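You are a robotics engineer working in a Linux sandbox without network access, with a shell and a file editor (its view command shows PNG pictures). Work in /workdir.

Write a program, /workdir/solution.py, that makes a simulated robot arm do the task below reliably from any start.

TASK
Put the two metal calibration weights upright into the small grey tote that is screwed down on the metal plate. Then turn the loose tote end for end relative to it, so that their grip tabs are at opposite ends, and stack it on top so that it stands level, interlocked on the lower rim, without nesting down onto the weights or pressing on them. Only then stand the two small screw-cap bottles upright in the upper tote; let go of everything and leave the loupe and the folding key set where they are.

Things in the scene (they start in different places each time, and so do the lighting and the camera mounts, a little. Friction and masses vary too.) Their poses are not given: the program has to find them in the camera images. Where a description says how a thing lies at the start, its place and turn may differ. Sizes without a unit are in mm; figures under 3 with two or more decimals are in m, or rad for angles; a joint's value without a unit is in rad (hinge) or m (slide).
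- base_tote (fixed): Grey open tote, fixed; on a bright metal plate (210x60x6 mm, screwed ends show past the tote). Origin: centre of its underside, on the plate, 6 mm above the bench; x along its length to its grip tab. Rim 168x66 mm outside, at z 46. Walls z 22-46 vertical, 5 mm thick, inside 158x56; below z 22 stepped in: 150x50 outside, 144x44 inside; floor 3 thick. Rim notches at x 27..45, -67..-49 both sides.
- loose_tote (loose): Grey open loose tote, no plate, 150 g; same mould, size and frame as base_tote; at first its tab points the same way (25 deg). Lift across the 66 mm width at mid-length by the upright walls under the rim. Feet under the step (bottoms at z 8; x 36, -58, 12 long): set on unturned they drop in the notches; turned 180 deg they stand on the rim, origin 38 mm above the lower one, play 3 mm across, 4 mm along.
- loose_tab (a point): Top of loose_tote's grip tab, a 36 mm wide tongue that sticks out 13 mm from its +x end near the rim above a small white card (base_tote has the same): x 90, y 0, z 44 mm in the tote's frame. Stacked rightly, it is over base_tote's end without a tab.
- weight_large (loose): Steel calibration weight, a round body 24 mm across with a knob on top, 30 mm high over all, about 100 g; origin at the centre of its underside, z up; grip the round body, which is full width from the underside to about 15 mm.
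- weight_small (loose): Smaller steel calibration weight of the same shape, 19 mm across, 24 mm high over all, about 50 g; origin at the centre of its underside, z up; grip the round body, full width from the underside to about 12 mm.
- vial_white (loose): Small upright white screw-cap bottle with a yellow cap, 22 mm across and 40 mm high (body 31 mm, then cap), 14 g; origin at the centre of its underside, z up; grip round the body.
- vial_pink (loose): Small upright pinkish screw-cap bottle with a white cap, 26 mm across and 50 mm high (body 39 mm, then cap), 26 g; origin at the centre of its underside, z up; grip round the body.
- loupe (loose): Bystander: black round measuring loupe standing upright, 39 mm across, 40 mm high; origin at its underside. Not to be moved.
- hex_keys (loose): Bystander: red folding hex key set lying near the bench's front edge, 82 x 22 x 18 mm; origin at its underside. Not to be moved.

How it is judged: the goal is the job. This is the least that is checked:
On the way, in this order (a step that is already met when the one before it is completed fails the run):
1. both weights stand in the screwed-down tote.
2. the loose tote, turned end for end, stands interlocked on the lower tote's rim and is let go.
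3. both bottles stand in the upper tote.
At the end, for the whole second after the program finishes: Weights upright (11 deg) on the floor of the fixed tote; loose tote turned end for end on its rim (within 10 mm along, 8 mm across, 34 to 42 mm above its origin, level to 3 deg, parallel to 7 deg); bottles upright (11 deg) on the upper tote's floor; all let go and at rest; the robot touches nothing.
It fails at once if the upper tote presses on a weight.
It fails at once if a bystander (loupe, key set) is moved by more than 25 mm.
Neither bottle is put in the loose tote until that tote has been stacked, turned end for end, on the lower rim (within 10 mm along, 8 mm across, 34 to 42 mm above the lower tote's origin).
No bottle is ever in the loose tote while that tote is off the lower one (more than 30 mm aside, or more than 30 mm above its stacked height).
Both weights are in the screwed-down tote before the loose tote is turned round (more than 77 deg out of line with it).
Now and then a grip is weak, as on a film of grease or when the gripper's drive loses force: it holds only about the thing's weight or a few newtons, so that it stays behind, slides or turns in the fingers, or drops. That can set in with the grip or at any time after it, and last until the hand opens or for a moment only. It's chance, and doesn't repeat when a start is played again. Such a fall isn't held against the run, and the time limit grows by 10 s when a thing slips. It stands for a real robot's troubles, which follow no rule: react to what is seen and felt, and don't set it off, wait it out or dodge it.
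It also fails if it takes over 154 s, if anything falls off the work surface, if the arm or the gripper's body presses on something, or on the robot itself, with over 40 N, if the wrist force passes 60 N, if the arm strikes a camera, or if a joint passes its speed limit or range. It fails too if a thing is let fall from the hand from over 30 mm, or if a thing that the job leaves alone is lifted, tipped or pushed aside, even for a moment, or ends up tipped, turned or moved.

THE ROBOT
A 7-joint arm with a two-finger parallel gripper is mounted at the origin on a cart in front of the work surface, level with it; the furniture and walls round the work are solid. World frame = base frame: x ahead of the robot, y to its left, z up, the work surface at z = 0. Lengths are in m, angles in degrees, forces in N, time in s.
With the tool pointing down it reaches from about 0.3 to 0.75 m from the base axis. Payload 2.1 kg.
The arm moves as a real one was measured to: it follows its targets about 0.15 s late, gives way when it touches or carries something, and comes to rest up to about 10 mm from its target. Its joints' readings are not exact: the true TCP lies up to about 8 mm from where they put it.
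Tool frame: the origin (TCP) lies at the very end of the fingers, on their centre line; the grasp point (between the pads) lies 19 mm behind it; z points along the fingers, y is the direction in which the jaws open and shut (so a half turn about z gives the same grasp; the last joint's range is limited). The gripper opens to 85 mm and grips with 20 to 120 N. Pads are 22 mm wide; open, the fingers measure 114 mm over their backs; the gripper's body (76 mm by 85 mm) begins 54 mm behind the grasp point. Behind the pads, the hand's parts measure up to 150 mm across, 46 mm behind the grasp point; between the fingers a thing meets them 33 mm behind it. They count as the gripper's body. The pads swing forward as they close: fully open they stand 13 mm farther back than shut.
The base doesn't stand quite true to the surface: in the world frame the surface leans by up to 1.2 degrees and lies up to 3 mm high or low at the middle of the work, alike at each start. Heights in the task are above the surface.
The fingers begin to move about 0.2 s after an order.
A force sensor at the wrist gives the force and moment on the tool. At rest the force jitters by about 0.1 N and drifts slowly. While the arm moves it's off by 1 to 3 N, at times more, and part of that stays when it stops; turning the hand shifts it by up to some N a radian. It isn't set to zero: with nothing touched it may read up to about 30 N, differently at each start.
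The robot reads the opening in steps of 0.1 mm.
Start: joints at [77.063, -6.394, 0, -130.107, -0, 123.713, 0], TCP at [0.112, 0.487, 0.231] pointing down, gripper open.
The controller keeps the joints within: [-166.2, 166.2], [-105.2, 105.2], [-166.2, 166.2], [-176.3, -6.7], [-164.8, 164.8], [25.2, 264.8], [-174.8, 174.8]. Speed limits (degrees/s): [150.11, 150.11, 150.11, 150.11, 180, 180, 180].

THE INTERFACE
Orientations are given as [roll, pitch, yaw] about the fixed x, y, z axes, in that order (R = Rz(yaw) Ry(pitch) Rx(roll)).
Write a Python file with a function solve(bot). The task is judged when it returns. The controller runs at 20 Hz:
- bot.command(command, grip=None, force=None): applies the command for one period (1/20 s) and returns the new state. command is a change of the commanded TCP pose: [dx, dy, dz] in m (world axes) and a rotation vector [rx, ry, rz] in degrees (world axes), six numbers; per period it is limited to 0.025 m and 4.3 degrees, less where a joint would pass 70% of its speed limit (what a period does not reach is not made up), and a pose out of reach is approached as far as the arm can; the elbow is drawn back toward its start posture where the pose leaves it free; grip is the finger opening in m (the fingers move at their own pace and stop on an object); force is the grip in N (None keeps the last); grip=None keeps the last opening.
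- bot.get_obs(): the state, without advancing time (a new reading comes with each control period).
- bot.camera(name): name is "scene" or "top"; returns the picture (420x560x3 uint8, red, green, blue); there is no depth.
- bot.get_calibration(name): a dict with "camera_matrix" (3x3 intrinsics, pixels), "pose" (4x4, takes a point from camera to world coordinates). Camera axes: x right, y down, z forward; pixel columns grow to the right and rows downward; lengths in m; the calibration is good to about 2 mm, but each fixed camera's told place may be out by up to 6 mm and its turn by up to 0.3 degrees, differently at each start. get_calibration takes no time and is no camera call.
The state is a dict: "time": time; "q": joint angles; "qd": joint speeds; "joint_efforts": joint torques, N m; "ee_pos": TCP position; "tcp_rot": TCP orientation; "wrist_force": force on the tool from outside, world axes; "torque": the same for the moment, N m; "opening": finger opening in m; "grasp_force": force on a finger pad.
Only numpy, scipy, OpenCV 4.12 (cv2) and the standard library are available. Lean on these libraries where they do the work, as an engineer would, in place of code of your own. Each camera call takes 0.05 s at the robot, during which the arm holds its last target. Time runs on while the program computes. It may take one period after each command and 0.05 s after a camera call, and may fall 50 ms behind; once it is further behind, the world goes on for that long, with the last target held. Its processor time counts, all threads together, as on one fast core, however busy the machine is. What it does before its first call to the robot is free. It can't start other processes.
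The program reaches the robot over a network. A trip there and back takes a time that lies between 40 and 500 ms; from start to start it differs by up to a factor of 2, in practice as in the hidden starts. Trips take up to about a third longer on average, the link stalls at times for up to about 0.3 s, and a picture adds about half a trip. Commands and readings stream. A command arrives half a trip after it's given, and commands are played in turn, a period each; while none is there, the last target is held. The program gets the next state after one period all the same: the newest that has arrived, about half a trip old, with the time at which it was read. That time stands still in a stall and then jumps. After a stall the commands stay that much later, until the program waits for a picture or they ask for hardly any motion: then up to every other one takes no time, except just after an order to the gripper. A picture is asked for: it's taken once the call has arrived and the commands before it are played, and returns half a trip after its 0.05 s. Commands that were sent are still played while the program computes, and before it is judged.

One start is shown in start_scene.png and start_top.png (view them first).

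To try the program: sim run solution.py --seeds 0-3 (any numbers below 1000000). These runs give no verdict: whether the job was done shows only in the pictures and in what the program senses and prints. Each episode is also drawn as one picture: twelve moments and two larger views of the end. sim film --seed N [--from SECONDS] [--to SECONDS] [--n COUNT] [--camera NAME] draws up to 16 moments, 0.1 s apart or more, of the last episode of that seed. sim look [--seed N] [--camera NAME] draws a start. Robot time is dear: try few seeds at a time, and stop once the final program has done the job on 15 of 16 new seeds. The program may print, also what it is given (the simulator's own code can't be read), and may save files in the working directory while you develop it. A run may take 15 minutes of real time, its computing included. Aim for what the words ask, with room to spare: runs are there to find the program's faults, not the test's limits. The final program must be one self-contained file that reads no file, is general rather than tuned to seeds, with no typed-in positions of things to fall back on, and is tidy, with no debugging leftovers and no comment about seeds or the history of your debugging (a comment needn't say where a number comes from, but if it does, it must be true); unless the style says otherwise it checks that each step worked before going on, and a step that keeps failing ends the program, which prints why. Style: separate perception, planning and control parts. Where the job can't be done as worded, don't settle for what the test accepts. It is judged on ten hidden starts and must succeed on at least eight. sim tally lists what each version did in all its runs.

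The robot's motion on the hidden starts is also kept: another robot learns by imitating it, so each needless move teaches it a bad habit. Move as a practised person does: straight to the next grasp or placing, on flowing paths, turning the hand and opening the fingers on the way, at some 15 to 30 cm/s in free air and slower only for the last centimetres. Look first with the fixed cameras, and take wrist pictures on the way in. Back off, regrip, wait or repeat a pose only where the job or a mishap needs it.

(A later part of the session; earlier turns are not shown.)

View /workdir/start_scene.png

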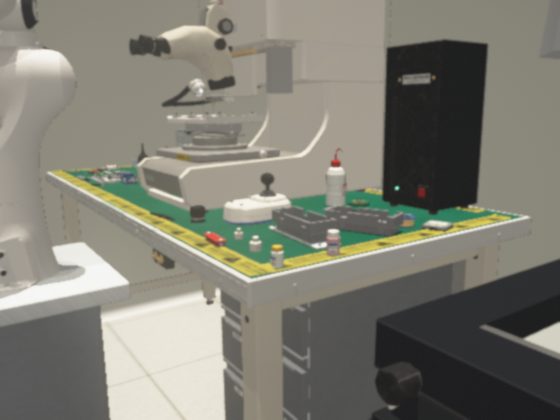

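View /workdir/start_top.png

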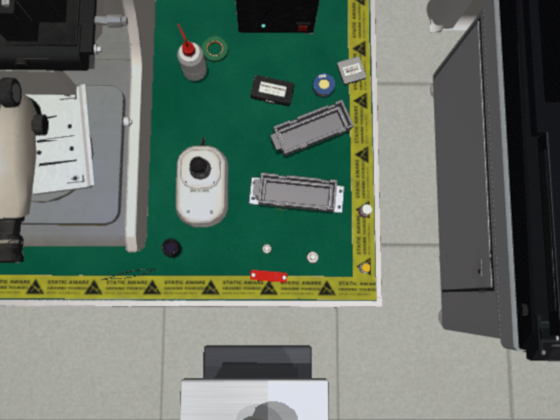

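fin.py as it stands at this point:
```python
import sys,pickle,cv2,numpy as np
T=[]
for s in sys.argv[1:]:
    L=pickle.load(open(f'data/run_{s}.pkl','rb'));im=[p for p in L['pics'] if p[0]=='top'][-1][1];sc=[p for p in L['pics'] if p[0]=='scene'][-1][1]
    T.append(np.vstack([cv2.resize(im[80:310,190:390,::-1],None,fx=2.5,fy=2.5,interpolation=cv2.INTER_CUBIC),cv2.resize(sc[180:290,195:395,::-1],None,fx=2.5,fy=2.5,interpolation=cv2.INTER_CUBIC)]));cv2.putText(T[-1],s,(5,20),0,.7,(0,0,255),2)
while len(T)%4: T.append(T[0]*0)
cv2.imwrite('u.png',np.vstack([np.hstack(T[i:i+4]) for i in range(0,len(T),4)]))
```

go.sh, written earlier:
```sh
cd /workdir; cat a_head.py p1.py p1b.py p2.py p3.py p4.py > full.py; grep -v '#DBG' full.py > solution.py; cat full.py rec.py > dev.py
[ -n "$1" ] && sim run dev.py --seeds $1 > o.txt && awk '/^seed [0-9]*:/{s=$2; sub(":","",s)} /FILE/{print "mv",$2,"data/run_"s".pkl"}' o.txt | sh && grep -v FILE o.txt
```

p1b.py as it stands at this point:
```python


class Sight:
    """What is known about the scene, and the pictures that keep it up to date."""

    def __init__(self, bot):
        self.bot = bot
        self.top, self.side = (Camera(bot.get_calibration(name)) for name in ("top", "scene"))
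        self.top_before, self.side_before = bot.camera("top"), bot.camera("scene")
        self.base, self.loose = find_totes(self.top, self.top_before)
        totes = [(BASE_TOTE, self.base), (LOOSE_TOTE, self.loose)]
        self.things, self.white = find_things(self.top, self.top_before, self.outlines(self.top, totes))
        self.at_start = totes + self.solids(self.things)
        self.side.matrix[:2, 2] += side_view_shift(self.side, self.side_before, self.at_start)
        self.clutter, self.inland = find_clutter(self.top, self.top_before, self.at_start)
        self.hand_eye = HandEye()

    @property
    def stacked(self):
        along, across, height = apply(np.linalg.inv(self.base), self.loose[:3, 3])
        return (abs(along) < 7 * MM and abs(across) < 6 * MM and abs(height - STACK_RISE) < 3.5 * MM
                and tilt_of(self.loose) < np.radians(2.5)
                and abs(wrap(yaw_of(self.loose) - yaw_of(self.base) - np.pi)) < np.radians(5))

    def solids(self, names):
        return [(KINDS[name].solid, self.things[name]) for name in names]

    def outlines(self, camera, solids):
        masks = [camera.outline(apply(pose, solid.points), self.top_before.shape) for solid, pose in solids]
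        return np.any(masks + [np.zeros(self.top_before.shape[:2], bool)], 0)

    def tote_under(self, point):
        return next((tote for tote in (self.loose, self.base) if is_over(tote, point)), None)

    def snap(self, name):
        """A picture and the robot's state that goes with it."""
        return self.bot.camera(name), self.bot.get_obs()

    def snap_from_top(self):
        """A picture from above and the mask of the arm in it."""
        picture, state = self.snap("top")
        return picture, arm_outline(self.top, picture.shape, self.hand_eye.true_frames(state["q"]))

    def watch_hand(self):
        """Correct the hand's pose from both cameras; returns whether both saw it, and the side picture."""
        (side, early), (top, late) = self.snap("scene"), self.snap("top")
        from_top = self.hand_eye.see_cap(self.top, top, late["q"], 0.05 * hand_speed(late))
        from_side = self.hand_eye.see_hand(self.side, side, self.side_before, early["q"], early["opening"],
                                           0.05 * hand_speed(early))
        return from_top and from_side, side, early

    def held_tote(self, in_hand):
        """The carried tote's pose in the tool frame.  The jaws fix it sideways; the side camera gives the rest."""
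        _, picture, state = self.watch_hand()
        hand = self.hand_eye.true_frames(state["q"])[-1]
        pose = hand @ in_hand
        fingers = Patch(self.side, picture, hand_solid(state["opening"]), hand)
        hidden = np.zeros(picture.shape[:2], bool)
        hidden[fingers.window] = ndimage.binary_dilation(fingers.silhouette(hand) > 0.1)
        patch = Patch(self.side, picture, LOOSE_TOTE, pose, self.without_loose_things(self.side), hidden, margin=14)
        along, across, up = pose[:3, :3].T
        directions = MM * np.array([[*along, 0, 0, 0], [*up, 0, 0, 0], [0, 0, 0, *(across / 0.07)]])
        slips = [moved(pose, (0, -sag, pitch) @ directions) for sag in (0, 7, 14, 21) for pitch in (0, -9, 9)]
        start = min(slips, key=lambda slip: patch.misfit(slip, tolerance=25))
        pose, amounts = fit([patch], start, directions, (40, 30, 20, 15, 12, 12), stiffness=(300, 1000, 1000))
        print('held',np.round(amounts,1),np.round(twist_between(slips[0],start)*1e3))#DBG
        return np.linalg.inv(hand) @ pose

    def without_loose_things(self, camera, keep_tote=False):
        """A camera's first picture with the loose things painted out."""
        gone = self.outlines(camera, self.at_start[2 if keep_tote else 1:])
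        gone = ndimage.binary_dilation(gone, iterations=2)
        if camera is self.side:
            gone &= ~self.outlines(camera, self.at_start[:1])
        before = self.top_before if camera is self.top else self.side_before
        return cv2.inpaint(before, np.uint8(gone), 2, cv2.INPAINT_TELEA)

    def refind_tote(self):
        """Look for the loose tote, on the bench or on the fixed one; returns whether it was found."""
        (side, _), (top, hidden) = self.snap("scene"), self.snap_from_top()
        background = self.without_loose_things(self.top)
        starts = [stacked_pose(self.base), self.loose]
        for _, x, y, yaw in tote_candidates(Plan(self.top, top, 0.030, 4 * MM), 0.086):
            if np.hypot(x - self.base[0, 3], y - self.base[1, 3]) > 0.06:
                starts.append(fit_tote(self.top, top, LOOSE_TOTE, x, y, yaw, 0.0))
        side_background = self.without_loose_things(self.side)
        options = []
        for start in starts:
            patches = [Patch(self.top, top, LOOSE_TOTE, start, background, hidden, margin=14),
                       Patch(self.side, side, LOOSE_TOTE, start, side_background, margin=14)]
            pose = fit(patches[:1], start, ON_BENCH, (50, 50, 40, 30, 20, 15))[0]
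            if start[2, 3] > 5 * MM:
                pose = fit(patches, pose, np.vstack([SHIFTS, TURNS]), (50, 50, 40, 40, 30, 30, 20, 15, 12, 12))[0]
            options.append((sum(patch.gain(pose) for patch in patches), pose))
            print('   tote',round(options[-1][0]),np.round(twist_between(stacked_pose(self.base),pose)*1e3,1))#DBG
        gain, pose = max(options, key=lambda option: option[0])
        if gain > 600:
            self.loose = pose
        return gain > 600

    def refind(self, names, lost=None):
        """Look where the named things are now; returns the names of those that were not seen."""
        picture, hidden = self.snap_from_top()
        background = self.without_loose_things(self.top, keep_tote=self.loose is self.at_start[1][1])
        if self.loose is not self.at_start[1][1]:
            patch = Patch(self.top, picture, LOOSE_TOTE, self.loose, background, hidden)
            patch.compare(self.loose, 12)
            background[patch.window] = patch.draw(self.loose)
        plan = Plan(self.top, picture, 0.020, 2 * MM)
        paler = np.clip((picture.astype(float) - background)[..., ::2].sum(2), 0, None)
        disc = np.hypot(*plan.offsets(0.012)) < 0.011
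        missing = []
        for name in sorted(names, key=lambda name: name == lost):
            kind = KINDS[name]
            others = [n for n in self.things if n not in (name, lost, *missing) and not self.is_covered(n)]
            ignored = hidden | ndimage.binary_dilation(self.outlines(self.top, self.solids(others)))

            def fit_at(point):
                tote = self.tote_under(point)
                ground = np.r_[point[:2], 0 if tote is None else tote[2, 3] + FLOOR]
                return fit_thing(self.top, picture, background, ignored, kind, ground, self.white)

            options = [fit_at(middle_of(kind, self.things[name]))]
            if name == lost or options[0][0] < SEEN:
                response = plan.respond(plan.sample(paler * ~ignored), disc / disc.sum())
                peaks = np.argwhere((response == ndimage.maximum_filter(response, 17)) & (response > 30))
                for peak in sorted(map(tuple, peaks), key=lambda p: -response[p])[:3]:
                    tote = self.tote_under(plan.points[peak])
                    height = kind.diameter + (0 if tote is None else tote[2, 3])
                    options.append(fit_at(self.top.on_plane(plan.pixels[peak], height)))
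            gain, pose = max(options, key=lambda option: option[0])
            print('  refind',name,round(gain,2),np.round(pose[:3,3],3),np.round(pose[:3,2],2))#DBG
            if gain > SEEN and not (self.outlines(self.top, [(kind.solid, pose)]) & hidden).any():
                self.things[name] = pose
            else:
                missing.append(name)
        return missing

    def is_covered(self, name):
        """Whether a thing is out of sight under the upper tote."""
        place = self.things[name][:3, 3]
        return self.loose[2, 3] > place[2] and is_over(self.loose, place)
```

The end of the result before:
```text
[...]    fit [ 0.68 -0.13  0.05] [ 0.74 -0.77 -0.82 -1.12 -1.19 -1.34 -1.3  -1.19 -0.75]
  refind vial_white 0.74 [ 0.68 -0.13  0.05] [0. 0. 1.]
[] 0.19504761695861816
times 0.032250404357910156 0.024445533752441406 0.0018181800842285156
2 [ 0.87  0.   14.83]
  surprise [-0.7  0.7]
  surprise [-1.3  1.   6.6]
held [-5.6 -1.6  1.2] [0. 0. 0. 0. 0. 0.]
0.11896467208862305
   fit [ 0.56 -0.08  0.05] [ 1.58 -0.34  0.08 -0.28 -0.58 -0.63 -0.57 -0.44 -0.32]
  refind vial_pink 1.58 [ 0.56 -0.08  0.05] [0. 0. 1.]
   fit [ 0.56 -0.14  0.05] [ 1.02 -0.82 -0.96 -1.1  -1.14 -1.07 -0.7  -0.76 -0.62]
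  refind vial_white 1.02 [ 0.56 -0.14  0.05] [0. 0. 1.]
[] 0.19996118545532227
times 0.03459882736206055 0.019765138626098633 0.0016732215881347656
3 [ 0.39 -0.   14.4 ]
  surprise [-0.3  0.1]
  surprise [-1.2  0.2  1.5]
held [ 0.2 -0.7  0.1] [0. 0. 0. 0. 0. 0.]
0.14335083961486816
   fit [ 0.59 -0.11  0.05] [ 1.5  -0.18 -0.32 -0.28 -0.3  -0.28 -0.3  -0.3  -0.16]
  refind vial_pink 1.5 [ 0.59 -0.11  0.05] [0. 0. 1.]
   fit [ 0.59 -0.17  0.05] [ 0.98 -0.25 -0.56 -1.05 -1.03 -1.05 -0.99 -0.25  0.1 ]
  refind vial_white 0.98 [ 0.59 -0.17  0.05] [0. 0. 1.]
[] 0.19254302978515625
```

```bash
cd /workdir; python3 - <<'E'
s=open('p1b.py').read()
s=s.replace("stiffness=(300, 1000, 1000))","stiffness=(100, 1000, 1000))")
s=s.replace('''        return np.linalg.inv(hand) @ pose
''','''        if abs(amounts[0]) < 10:
            # Along and across look alike from the side, so a small offset is shared out by how likely each is.
            seen_as = self.side.across(pose[:3, 3])[0] @ np.c_[along, across]
            variances = np.square([2.6, 0.9])
            share = variances * seen_as * seen_as[0] / (variances @ seen_as ** 2 + 0.3)
            pose = moved(pose, np.r_[np.c_[along, across] @ (share - (1, 0)) * amounts[0] * MM, 0, 0, 0])
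            print('share',np.round(share*amounts[0],1))#DBG
        return np.linalg.inv(hand) @ pose
''')
open('p1b.py','w').write(s)
E
bash go.sh 4-11 | grep -v -e surprise -e ' at \[' -e '   fit' -e printed -e drawn;  python3 fin.py 4 5 6 7 8 9 10 11
```

View /workdir/u.png

```text
seed 4: ran (43.01 s, 2.27 s of it while the program computed)
  peaks (forces smoothed over 0.04 s; joint_speed as a share of its limit): {'wrist_N': 9.64, 'joint_speed': 0.39}
    6.1 grip 0.0223 30 [ 0.8  0.1 -1.1]
    8.7 put True [ 0.2 -0.2 -1.2]
      9.0 s  weight_large set down and felt on the floor
    11.4 grip 0.0173 30 [ 0.9 -0.4 -1.7]
    14.0 put True [ 1.3 -0.5 -2.7]
     14.4 s  weight_small set down and felt on the floor
    17.7 grip 0.0652 59 [ 2.3 -1.4 -0.6]
    held [-2.2 -0.9  0.1] [0. 0. 0. 0. 0. 0.]
    share [-1.3 -0.3]
    21.4 stack [ 1.2 -0.4 -2.5 -1.4 -1.2 -0.8] [-4. -2.  0.]
     21.9 s  tote stacked and felt to be seated
    25.2 grip 0.0206 30 [ 1.8 -0.2 -0.6]
    27.9 put True [ 0.8  0.2 -1. ]
     28.2 s  vial_white set down and felt on the floor
    31.1 grip 0.0247 29 [ 1.4 -0.3 -1. ]
    34.4 put True [ 1.1 -0.2 -3.6]
     34.9 s  vial_pink set down, but not as expected
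      refind vial_white 1.13 [ 0.561 -0.101  0.047] [0. 0. 1.]
      refind vial_pink 1.58 [ 0.57  -0.044  0.047] [0. 0. 1.]
      refind vial_pink 1.55 [ 0.57  -0.044  0.047] [0. 0. 1.]
      refind vial_white 1.1 [ 0.561 -0.101  0.047] [0. 0. 1.]
       tote 3113 [ 1.3 -2.3 -1.8 -4.5  3.9  3. ]
       tote 3113 [ 1.3 -2.3 -1.8 -4.5  3.9  3. ]
       tote -3237 [    1.6   195.4   -44.      0.      0.  -1048.5]
     40.2 s  done: the stack and both bottles are seen in place
seed 5: ran (50.94 s, 2.68 s of it while the program computed)
  peaks (forces smoothed over 0.04 s; joint_speed as a share of its limit): {'wrist_N': 11.68, 'joint_speed': 0.43}
    7.1 grip 0.0225 29 [ 1.5  0.2 -1.2]
    10.3 put True [-0.5  0.6 -1.1]
     10.8 s  weight_large set down and felt on the floor
    13.9 grip 0.0173 30 [ 1.7 -0.7 -0.8]
    16.9 put True [-0.2  0.1 -0.6]
     17.4 s  weight_small set down and felt on the floor
    20.5 grip 0.0652 59 [ 2.4  0.8 -0.7]
    held [-3.  -0.9  0.8] [0. 0. 0. 0. 0. 0.]
    share [-2.2 -0.4]
    28.9 stack [ 0.3  0.2 -4.8  1.  -0.5  0.6] [ 13. -18.   0.]
     29.3 s  tote set down, but not as expected
       tote 3582 [ 0.8  0.2 -2.5 -6.3 -5.   8.4]
       tote 3579 [ 0.8  0.2 -2.5 -6.4 -5.9  8.5]
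       tote -3058 [ -104.6   235.3   -44.      0.      0.  -1090.9]
     31.2 s  the tote is seen standing on the rim
    35.7 grip 0.0249 29 [ 2.6 -0.5 -0.4]
    38.8 put True [ 0.8 -0.4  1.8]
     39.4 s  vial_pink set down and felt on the floor
    42.9 grip 0.0206 30 [ 1.7 -0.2 -0.5]
    45.9 put True [ 0.6 -0.4  1.4]
     46.3 s  vial_white set down and felt on the floor
      refind vial_pink 1.53 [ 0.678 -0.085  0.045] [0. 0. 1.]
      refind vial_white 0.85 [ 0.672 -0.149  0.045] [0. 0. 1.]
       tote 3388 [ 0.8  0.1 -2.6 -7.  -5.2  7.9]
       tote 3389 [ 0.8  0.2 -2.6 -6.7 -5.   7.9]
       tote -3146 [-109.6  231.8  -44.     0.     0.  1281.6]
     48.1 s  done: the stack and both bottles are seen in place
seed 6: ran (40.86 s, 2.05 s of it while the program computed)
  peaks (forces smoothed over 0.04 s; joint_speed as a share of its limit): {'wrist_N': 10.19, 'joint_speed': 0.56}
    6.7 grip 0.0173 30 [ 1.4  0.2 -1.4]
    9.3 put True [ 0.2 -0.2 -1.7]
      9.7 s  weight_small set down and felt on the floor
    12.2 grip 0.0225 30 [ 1.8 -0.5 -1.1]
    14.6 put True [ 0.   0.5 -1.1]
     15.1 s  weight_large set down and felt on the floor
    18.3 grip 0.0653 58 [ 1.1  0.  -2.4]
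    held [-0.2  0.5 -0.1] [0. 0. 0. 0. 0. 0.]
    share [-0.1 -0. ]
    22.7 stack [ 0.7  0.1 -1.1  0.4 -0.1 -2.5] [ 21. -29.   0.]
     23.1 s  tote stacked and felt to be seated
    26.5 grip 0.0207 30 [ 1.7 -0.4 -0.6]
    29.8 put True [ 0.6 -0.2 -1. ]
     30.1 s  vial_white set down and felt on the floor
    32.9 grip 0.0247 30 [ 1.7 -0.4 -0.2]
    35.7 put True [ 0.6 -0.2 -0.5]
     36.0 s  vial_pink set down and felt on the floor
      refind vial_pink 1.42 [ 0.592 -0.164  0.047] [0. 0. 1.]
      refind vial_white 0.97 [ 0.595 -0.106  0.047] [0. 0. 1.]
       tote 2572 [ 1.  -1.1 -0.6 -3.3 12.3  0.7]
       tote 2572 [ 1.  -1.1 -0.6 -3.3 12.3  0.7]
       tote -2304 [  -19.2   256.8   -44.      0.      0.  -1173.1]
     37.8 s  done: the stack and both bottles are seen in place
seed 7: ran (48.39 s, 2.38 s of it while the program computed)
  peaks (forces smoothed over 0.04 s; joint_speed as a share of its limit): {'wrist_N': 11.21, 'joint_speed': 0.47}
    6.3 grip 0.0223 30 [ 1.3  0.5 -1.1]
    9.1 put True [-0.3 -0.5 -0.9]
      9.5 s  weight_large set down and felt on the floor
    13.1 grip 0.0174 30 [ 1.8 -0.7 -1. ]
     13.3 s  weak grip: setting it down to grip again
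     13.7 s  weight_small has left the fingers
      refind vial_pink 1.72 [ 0.481 -0.24   0.   ] [0. 0. 1.]
      refind weight_large 1.24 [ 0.706 -0.006  0.009] [0. 0. 1.]
      refind vial_white 2.59 [ 0.462 -0.048  0.   ] [0. 0. 1.]
      refind weight_small 3.13 [ 0.431 -0.109  0.   ] [0. 0. 1.]
    18.7 grip 0.0173 31 [ 1.3 -1.  -0.8]
    21.7 put True [-0.4 -0.3 -0.5]
     22.1 s  weight_small set down and felt on the floor
    24.9 grip 0.0652 58 [ 3.1 -0.9 -0.8]
    held [2.  0.2 0.3] [0. 0. 0. 0. 0. 0.]
    share [1.5 0.2]
    29.1 stack [ 0.2  0.2 -1.1  2.1 -0.7 -0.9] [-24. -35.   0.]
     29.6 s  tote stacked and felt to be seated
    33.0 grip 0.0249 30 [ 1.6  0.  -0.6]
    36.2 put True [ 0.2 -0.1 -0.9]
     36.6 s  vial_pink set down and felt on the floor
    39.8 grip 0.0206 30 [ 1.2  0.3 -0.9]
    43.0 put True [ 0.3 -0.2 -1.2]
     43.4 s  vial_white set down and felt on the floor
      refind vial_pink 1.44 [ 0.7   -0.061  0.047] [0. 0. 1.]
      refind vial_white 0.77 [0.708 0.004 0.047] [0. 0. 1.]
       tote 2815 [ 1.4  2.6 -1.   7.1 -1.9  0.7]
       tote 2815 [ 1.4  2.6 -1.   7.1 -1.9  0.7]
       tote -2758 [-136.1  156.9  -44.     0.     0.  1235.9]
     45.3 s  done: the stack and both bottles are seen in place
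seed 8: ran (47.23 s, 1.87 s of it while the program computed)
  peaks (forces smoothed over 0.04 s; joint_speed as a share of its limit): {'wrist_N': 9.03, 'joint_speed': 0.44}
    6.5 grip 0.0173 30 [ 1.9  0.1 -1.5]
    9.1 put True [ 0.5 -0.  -1.6]
      9.5 s  weight_small set down and felt on the floor
    12.5 grip 0.0225 30 [ 1.2 -0.  -0.3]
    15.1 put True [ 0.  -0.  -0.3]
     15.5 s  weight_large set down and felt on the floor
    18.8 grip 0.0652 59 [ 0.1 -0.  -1.2]
    held [-2.8 -0.8  0.2] [0. 0. 0. 0. 0. 0.]
    share [-2.2 -0.3]
    25.3 stack [ 0.5 -0.  -1.3  1.  -0.3  0.2] [ 22. -45.   0.]
     25.8 s  tote stacked and felt to be seated
    29.4 grip 0.0247 29 [2.8 0.2 0.1]
     29.7 s  weak grip: setting it down to grip again
    33.6 grip 0.0247 30 [1.3 0.2 0.4]
    36.3 put True [ 1.3 -0.3 -0.1]
     36.7 s  vial_pink set down and felt on the floor
    39.4 grip 0.0206 30 [ 1.5 -0.3 -0.6]
    42.0 put True [ 0.6 -0.3 -0.8]
     42.4 s  vial_white set down and felt on the floor
      refind vial_pink 1.46 [ 0.552 -0.034  0.047] [0. 0. 1.]
      refind vial_white 1.23 [ 0.561 -0.098  0.047] [0. 0. 1.]
       tote 3334 [ 2.4 -0.  -2.  -9.6 -6.5 -4.9]
       tote 3334 [ 2.4 -0.  -2.  -9.6 -6.5 -4.9]
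       tote -3623 [   9.4  181.4  -44.     0.     0.  1076.4]
     44.1 s  done: the stack and both bottles are seen in place
seed 9: ran (41.39 s, 1.84 s of it while the program computed)
  peaks (forces smoothed over 0.04 s; joint_speed as a share of its limit): {'wrist_N': 9.3, 'joint_speed': 0.5}
    6.1 grip 0.0173 30 [ 1.2  0.1 -0.8]
    9.2 put True [-0.1 -0.2 -0.6]
      9.5 s  weight_small set down and felt on the floor
    12.4 grip 0.0225 30 [ 1.6 -0.2 -1.2]
    15.2 put True [-0.5 -0.  -1.2]
     15.6 s  weight_large set down and felt on the floor
    18.4 grip 0.0652 58 [ 2.8 -0.3 -0.8]
    held [ 1.9 -0.2  0.5] [0. 0. 0. 0. 0. 0.]
    share [1.6 0.2]
    22.7 stack [ 0.4 -0.2 -1.1 -0.7 -0.8 -1.1] [-16. -36.   0.]
     23.1 s  tote stacked and felt to be seated
    26.6 grip 0.0205 31 [ 1.3 -0.6 -0.6]
    29.7 put True [ 0.6  0.  -0.7]
     30.0 s  vial_white set down and felt on the floor
    33.2 grip 0.0249 30 [ 1.   0.2 -1.4]
    36.3 put True [ 0.2 -0.1 -1.4]
     36.6 s  vial_pink set down and felt on the floor
      refind vial_pink 1.69 [ 0.701 -0.03   0.047] [0. 0. 1.]
      refind vial_white 1.07 [ 0.707 -0.088  0.047] [0. 0. 1.]
       tote 3722 [ 0.1  1.8 -0.7  1.  23.  11. ]
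       tote 3722 [ 0.1  1.8 -0.7  1.  23.  11. ]
       tote -2590 [ -125.7   178.7   -44.     -0.     -0.  -2008.2]
     38.5 s  done: the stack and both bottles are seen in place
seed 10: ran (41.63 s, 1.41 s of it while the program computed)
  peaks (forces smoothed over 0.04 s; joint_speed as a share of its limit): {'wrist_N': 9.27, 'joint_speed': 0.45}
    6.6 grip 0.0226 29 [ 2.4  0.8 -0.9]
    9.2 put True [ 0.4 -0.2 -0.8]
      9.6 s  weight_large set down and felt on the floor
    12.4 grip 0.0174 30 [ 1.2 -0.2 -1.2]
    15.2 put True [ 0.3  0.1 -1.2]
     15.6 s  weight_small set down and felt on the floor
    18.6 grip 0.0652 59 [ 2.   0.9 -0.9]
    held [-4.7 -0.5  0.4] [0. 0. 0. 0. 0. 0.]
    share [-3.2 -0.6]
    24.2 stack [ 0.8 -0.2 -1.9 -0.6  0.5 -3.1] [-18. -44.   0.]
     24.6 s  tote stacked and felt to be seated
    28.2 grip 0.0206 30 [ 2.3 -0.4  0.5]
    30.9 put True [ 0.8 -0.8  0.1]
     31.3 s  vial_white set down and felt on the floor
    34.1 grip 0.0249 30 [ 1.6 -0.4 -0.6]
    36.7 put True [ 0.8 -0.3 -1. ]
     37.1 s  vial_pink set down and felt on the floor
      refind vial_pink 1.5 [ 0.556 -0.164  0.047] [0. 0. 1.]
      refind vial_white 0.98 [ 0.562 -0.106  0.047] [0. 0. 1.]
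       tote 2166 [ 2.8  1.4 -1.4 -3.   1.1 -4.9]
       tote 2166 [ 2.8  1.4 -1.4 -3.   1.1 -4.9]
       tote -2663 [   7.3  259.8  -44.     0.     0.  1295.5]
     38.7 s  done: the stack and both bottles are seen in place
seed 11: ran (42.57 s, 1.9 s of it while the program computed)
  peaks (forces smoothed over 0.04 s; joint_speed as a share of its limit): {'wrist_N': 8.92, 'joint_speed': 0.59}
    7.2 grip 0.0173 30 [ 0.1  0.5 -2. ]
    9.7 put True [ 0.4 -0.1 -2.3]
     10.2 s  weight_small set down and felt on the floor
    13.1 grip 0.0223 30 [ 1.7 -0.1 -1.1]
    15.9 put True [ 0.1  0.7 -1.3]
     16.4 s  weight_large set down and felt on the floor
    19.6 grip 0.0653 58 [ 0.6 -0.4 -1.6]
    held [-5.5 -0.3  0.1] [0. 0. 0. 0. 0. 0.]
    share [-2.6 -0.8]
    25.0 stack [ 0.2 -0.3 -1.3 -1.3 -0.5  0.3] [  0. -44.   0.]
     25.5 s  tote stacked and felt to be seated
    28.5 grip 0.025 30 [ 1.3 -0.2 -2. ]
    31.3 put True [ 1.2 -0.5 -2.4]
     31.8 s  vial_pink set down and felt on the floor
    34.5 grip 0.0206 31 [ 0.9 -0.2 -2.4]
    37.4 put True [ 1.3 -0.6 -2.7]
     37.8 s  vial_white set down and felt on the floor
      refind vial_pink 1.92 [ 0.427 -0.084  0.047] [0. 0. 1.]
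      refind vial_white 1.4 [ 0.439 -0.021  0.047] [0. 0. 1.]
       tote 2096 [ 0.1 -1.5 -0.8  2.  29.6 -4.5]
       tote 2096 [ 0.1 -1.5 -0.8  2.  29.6 -4.5]
       tote -2577 [  134.3   177.3   -44.      0.      0.  -1022.3]
     39.6 s  done: the stack and both bottles are seen in place
8 run
```

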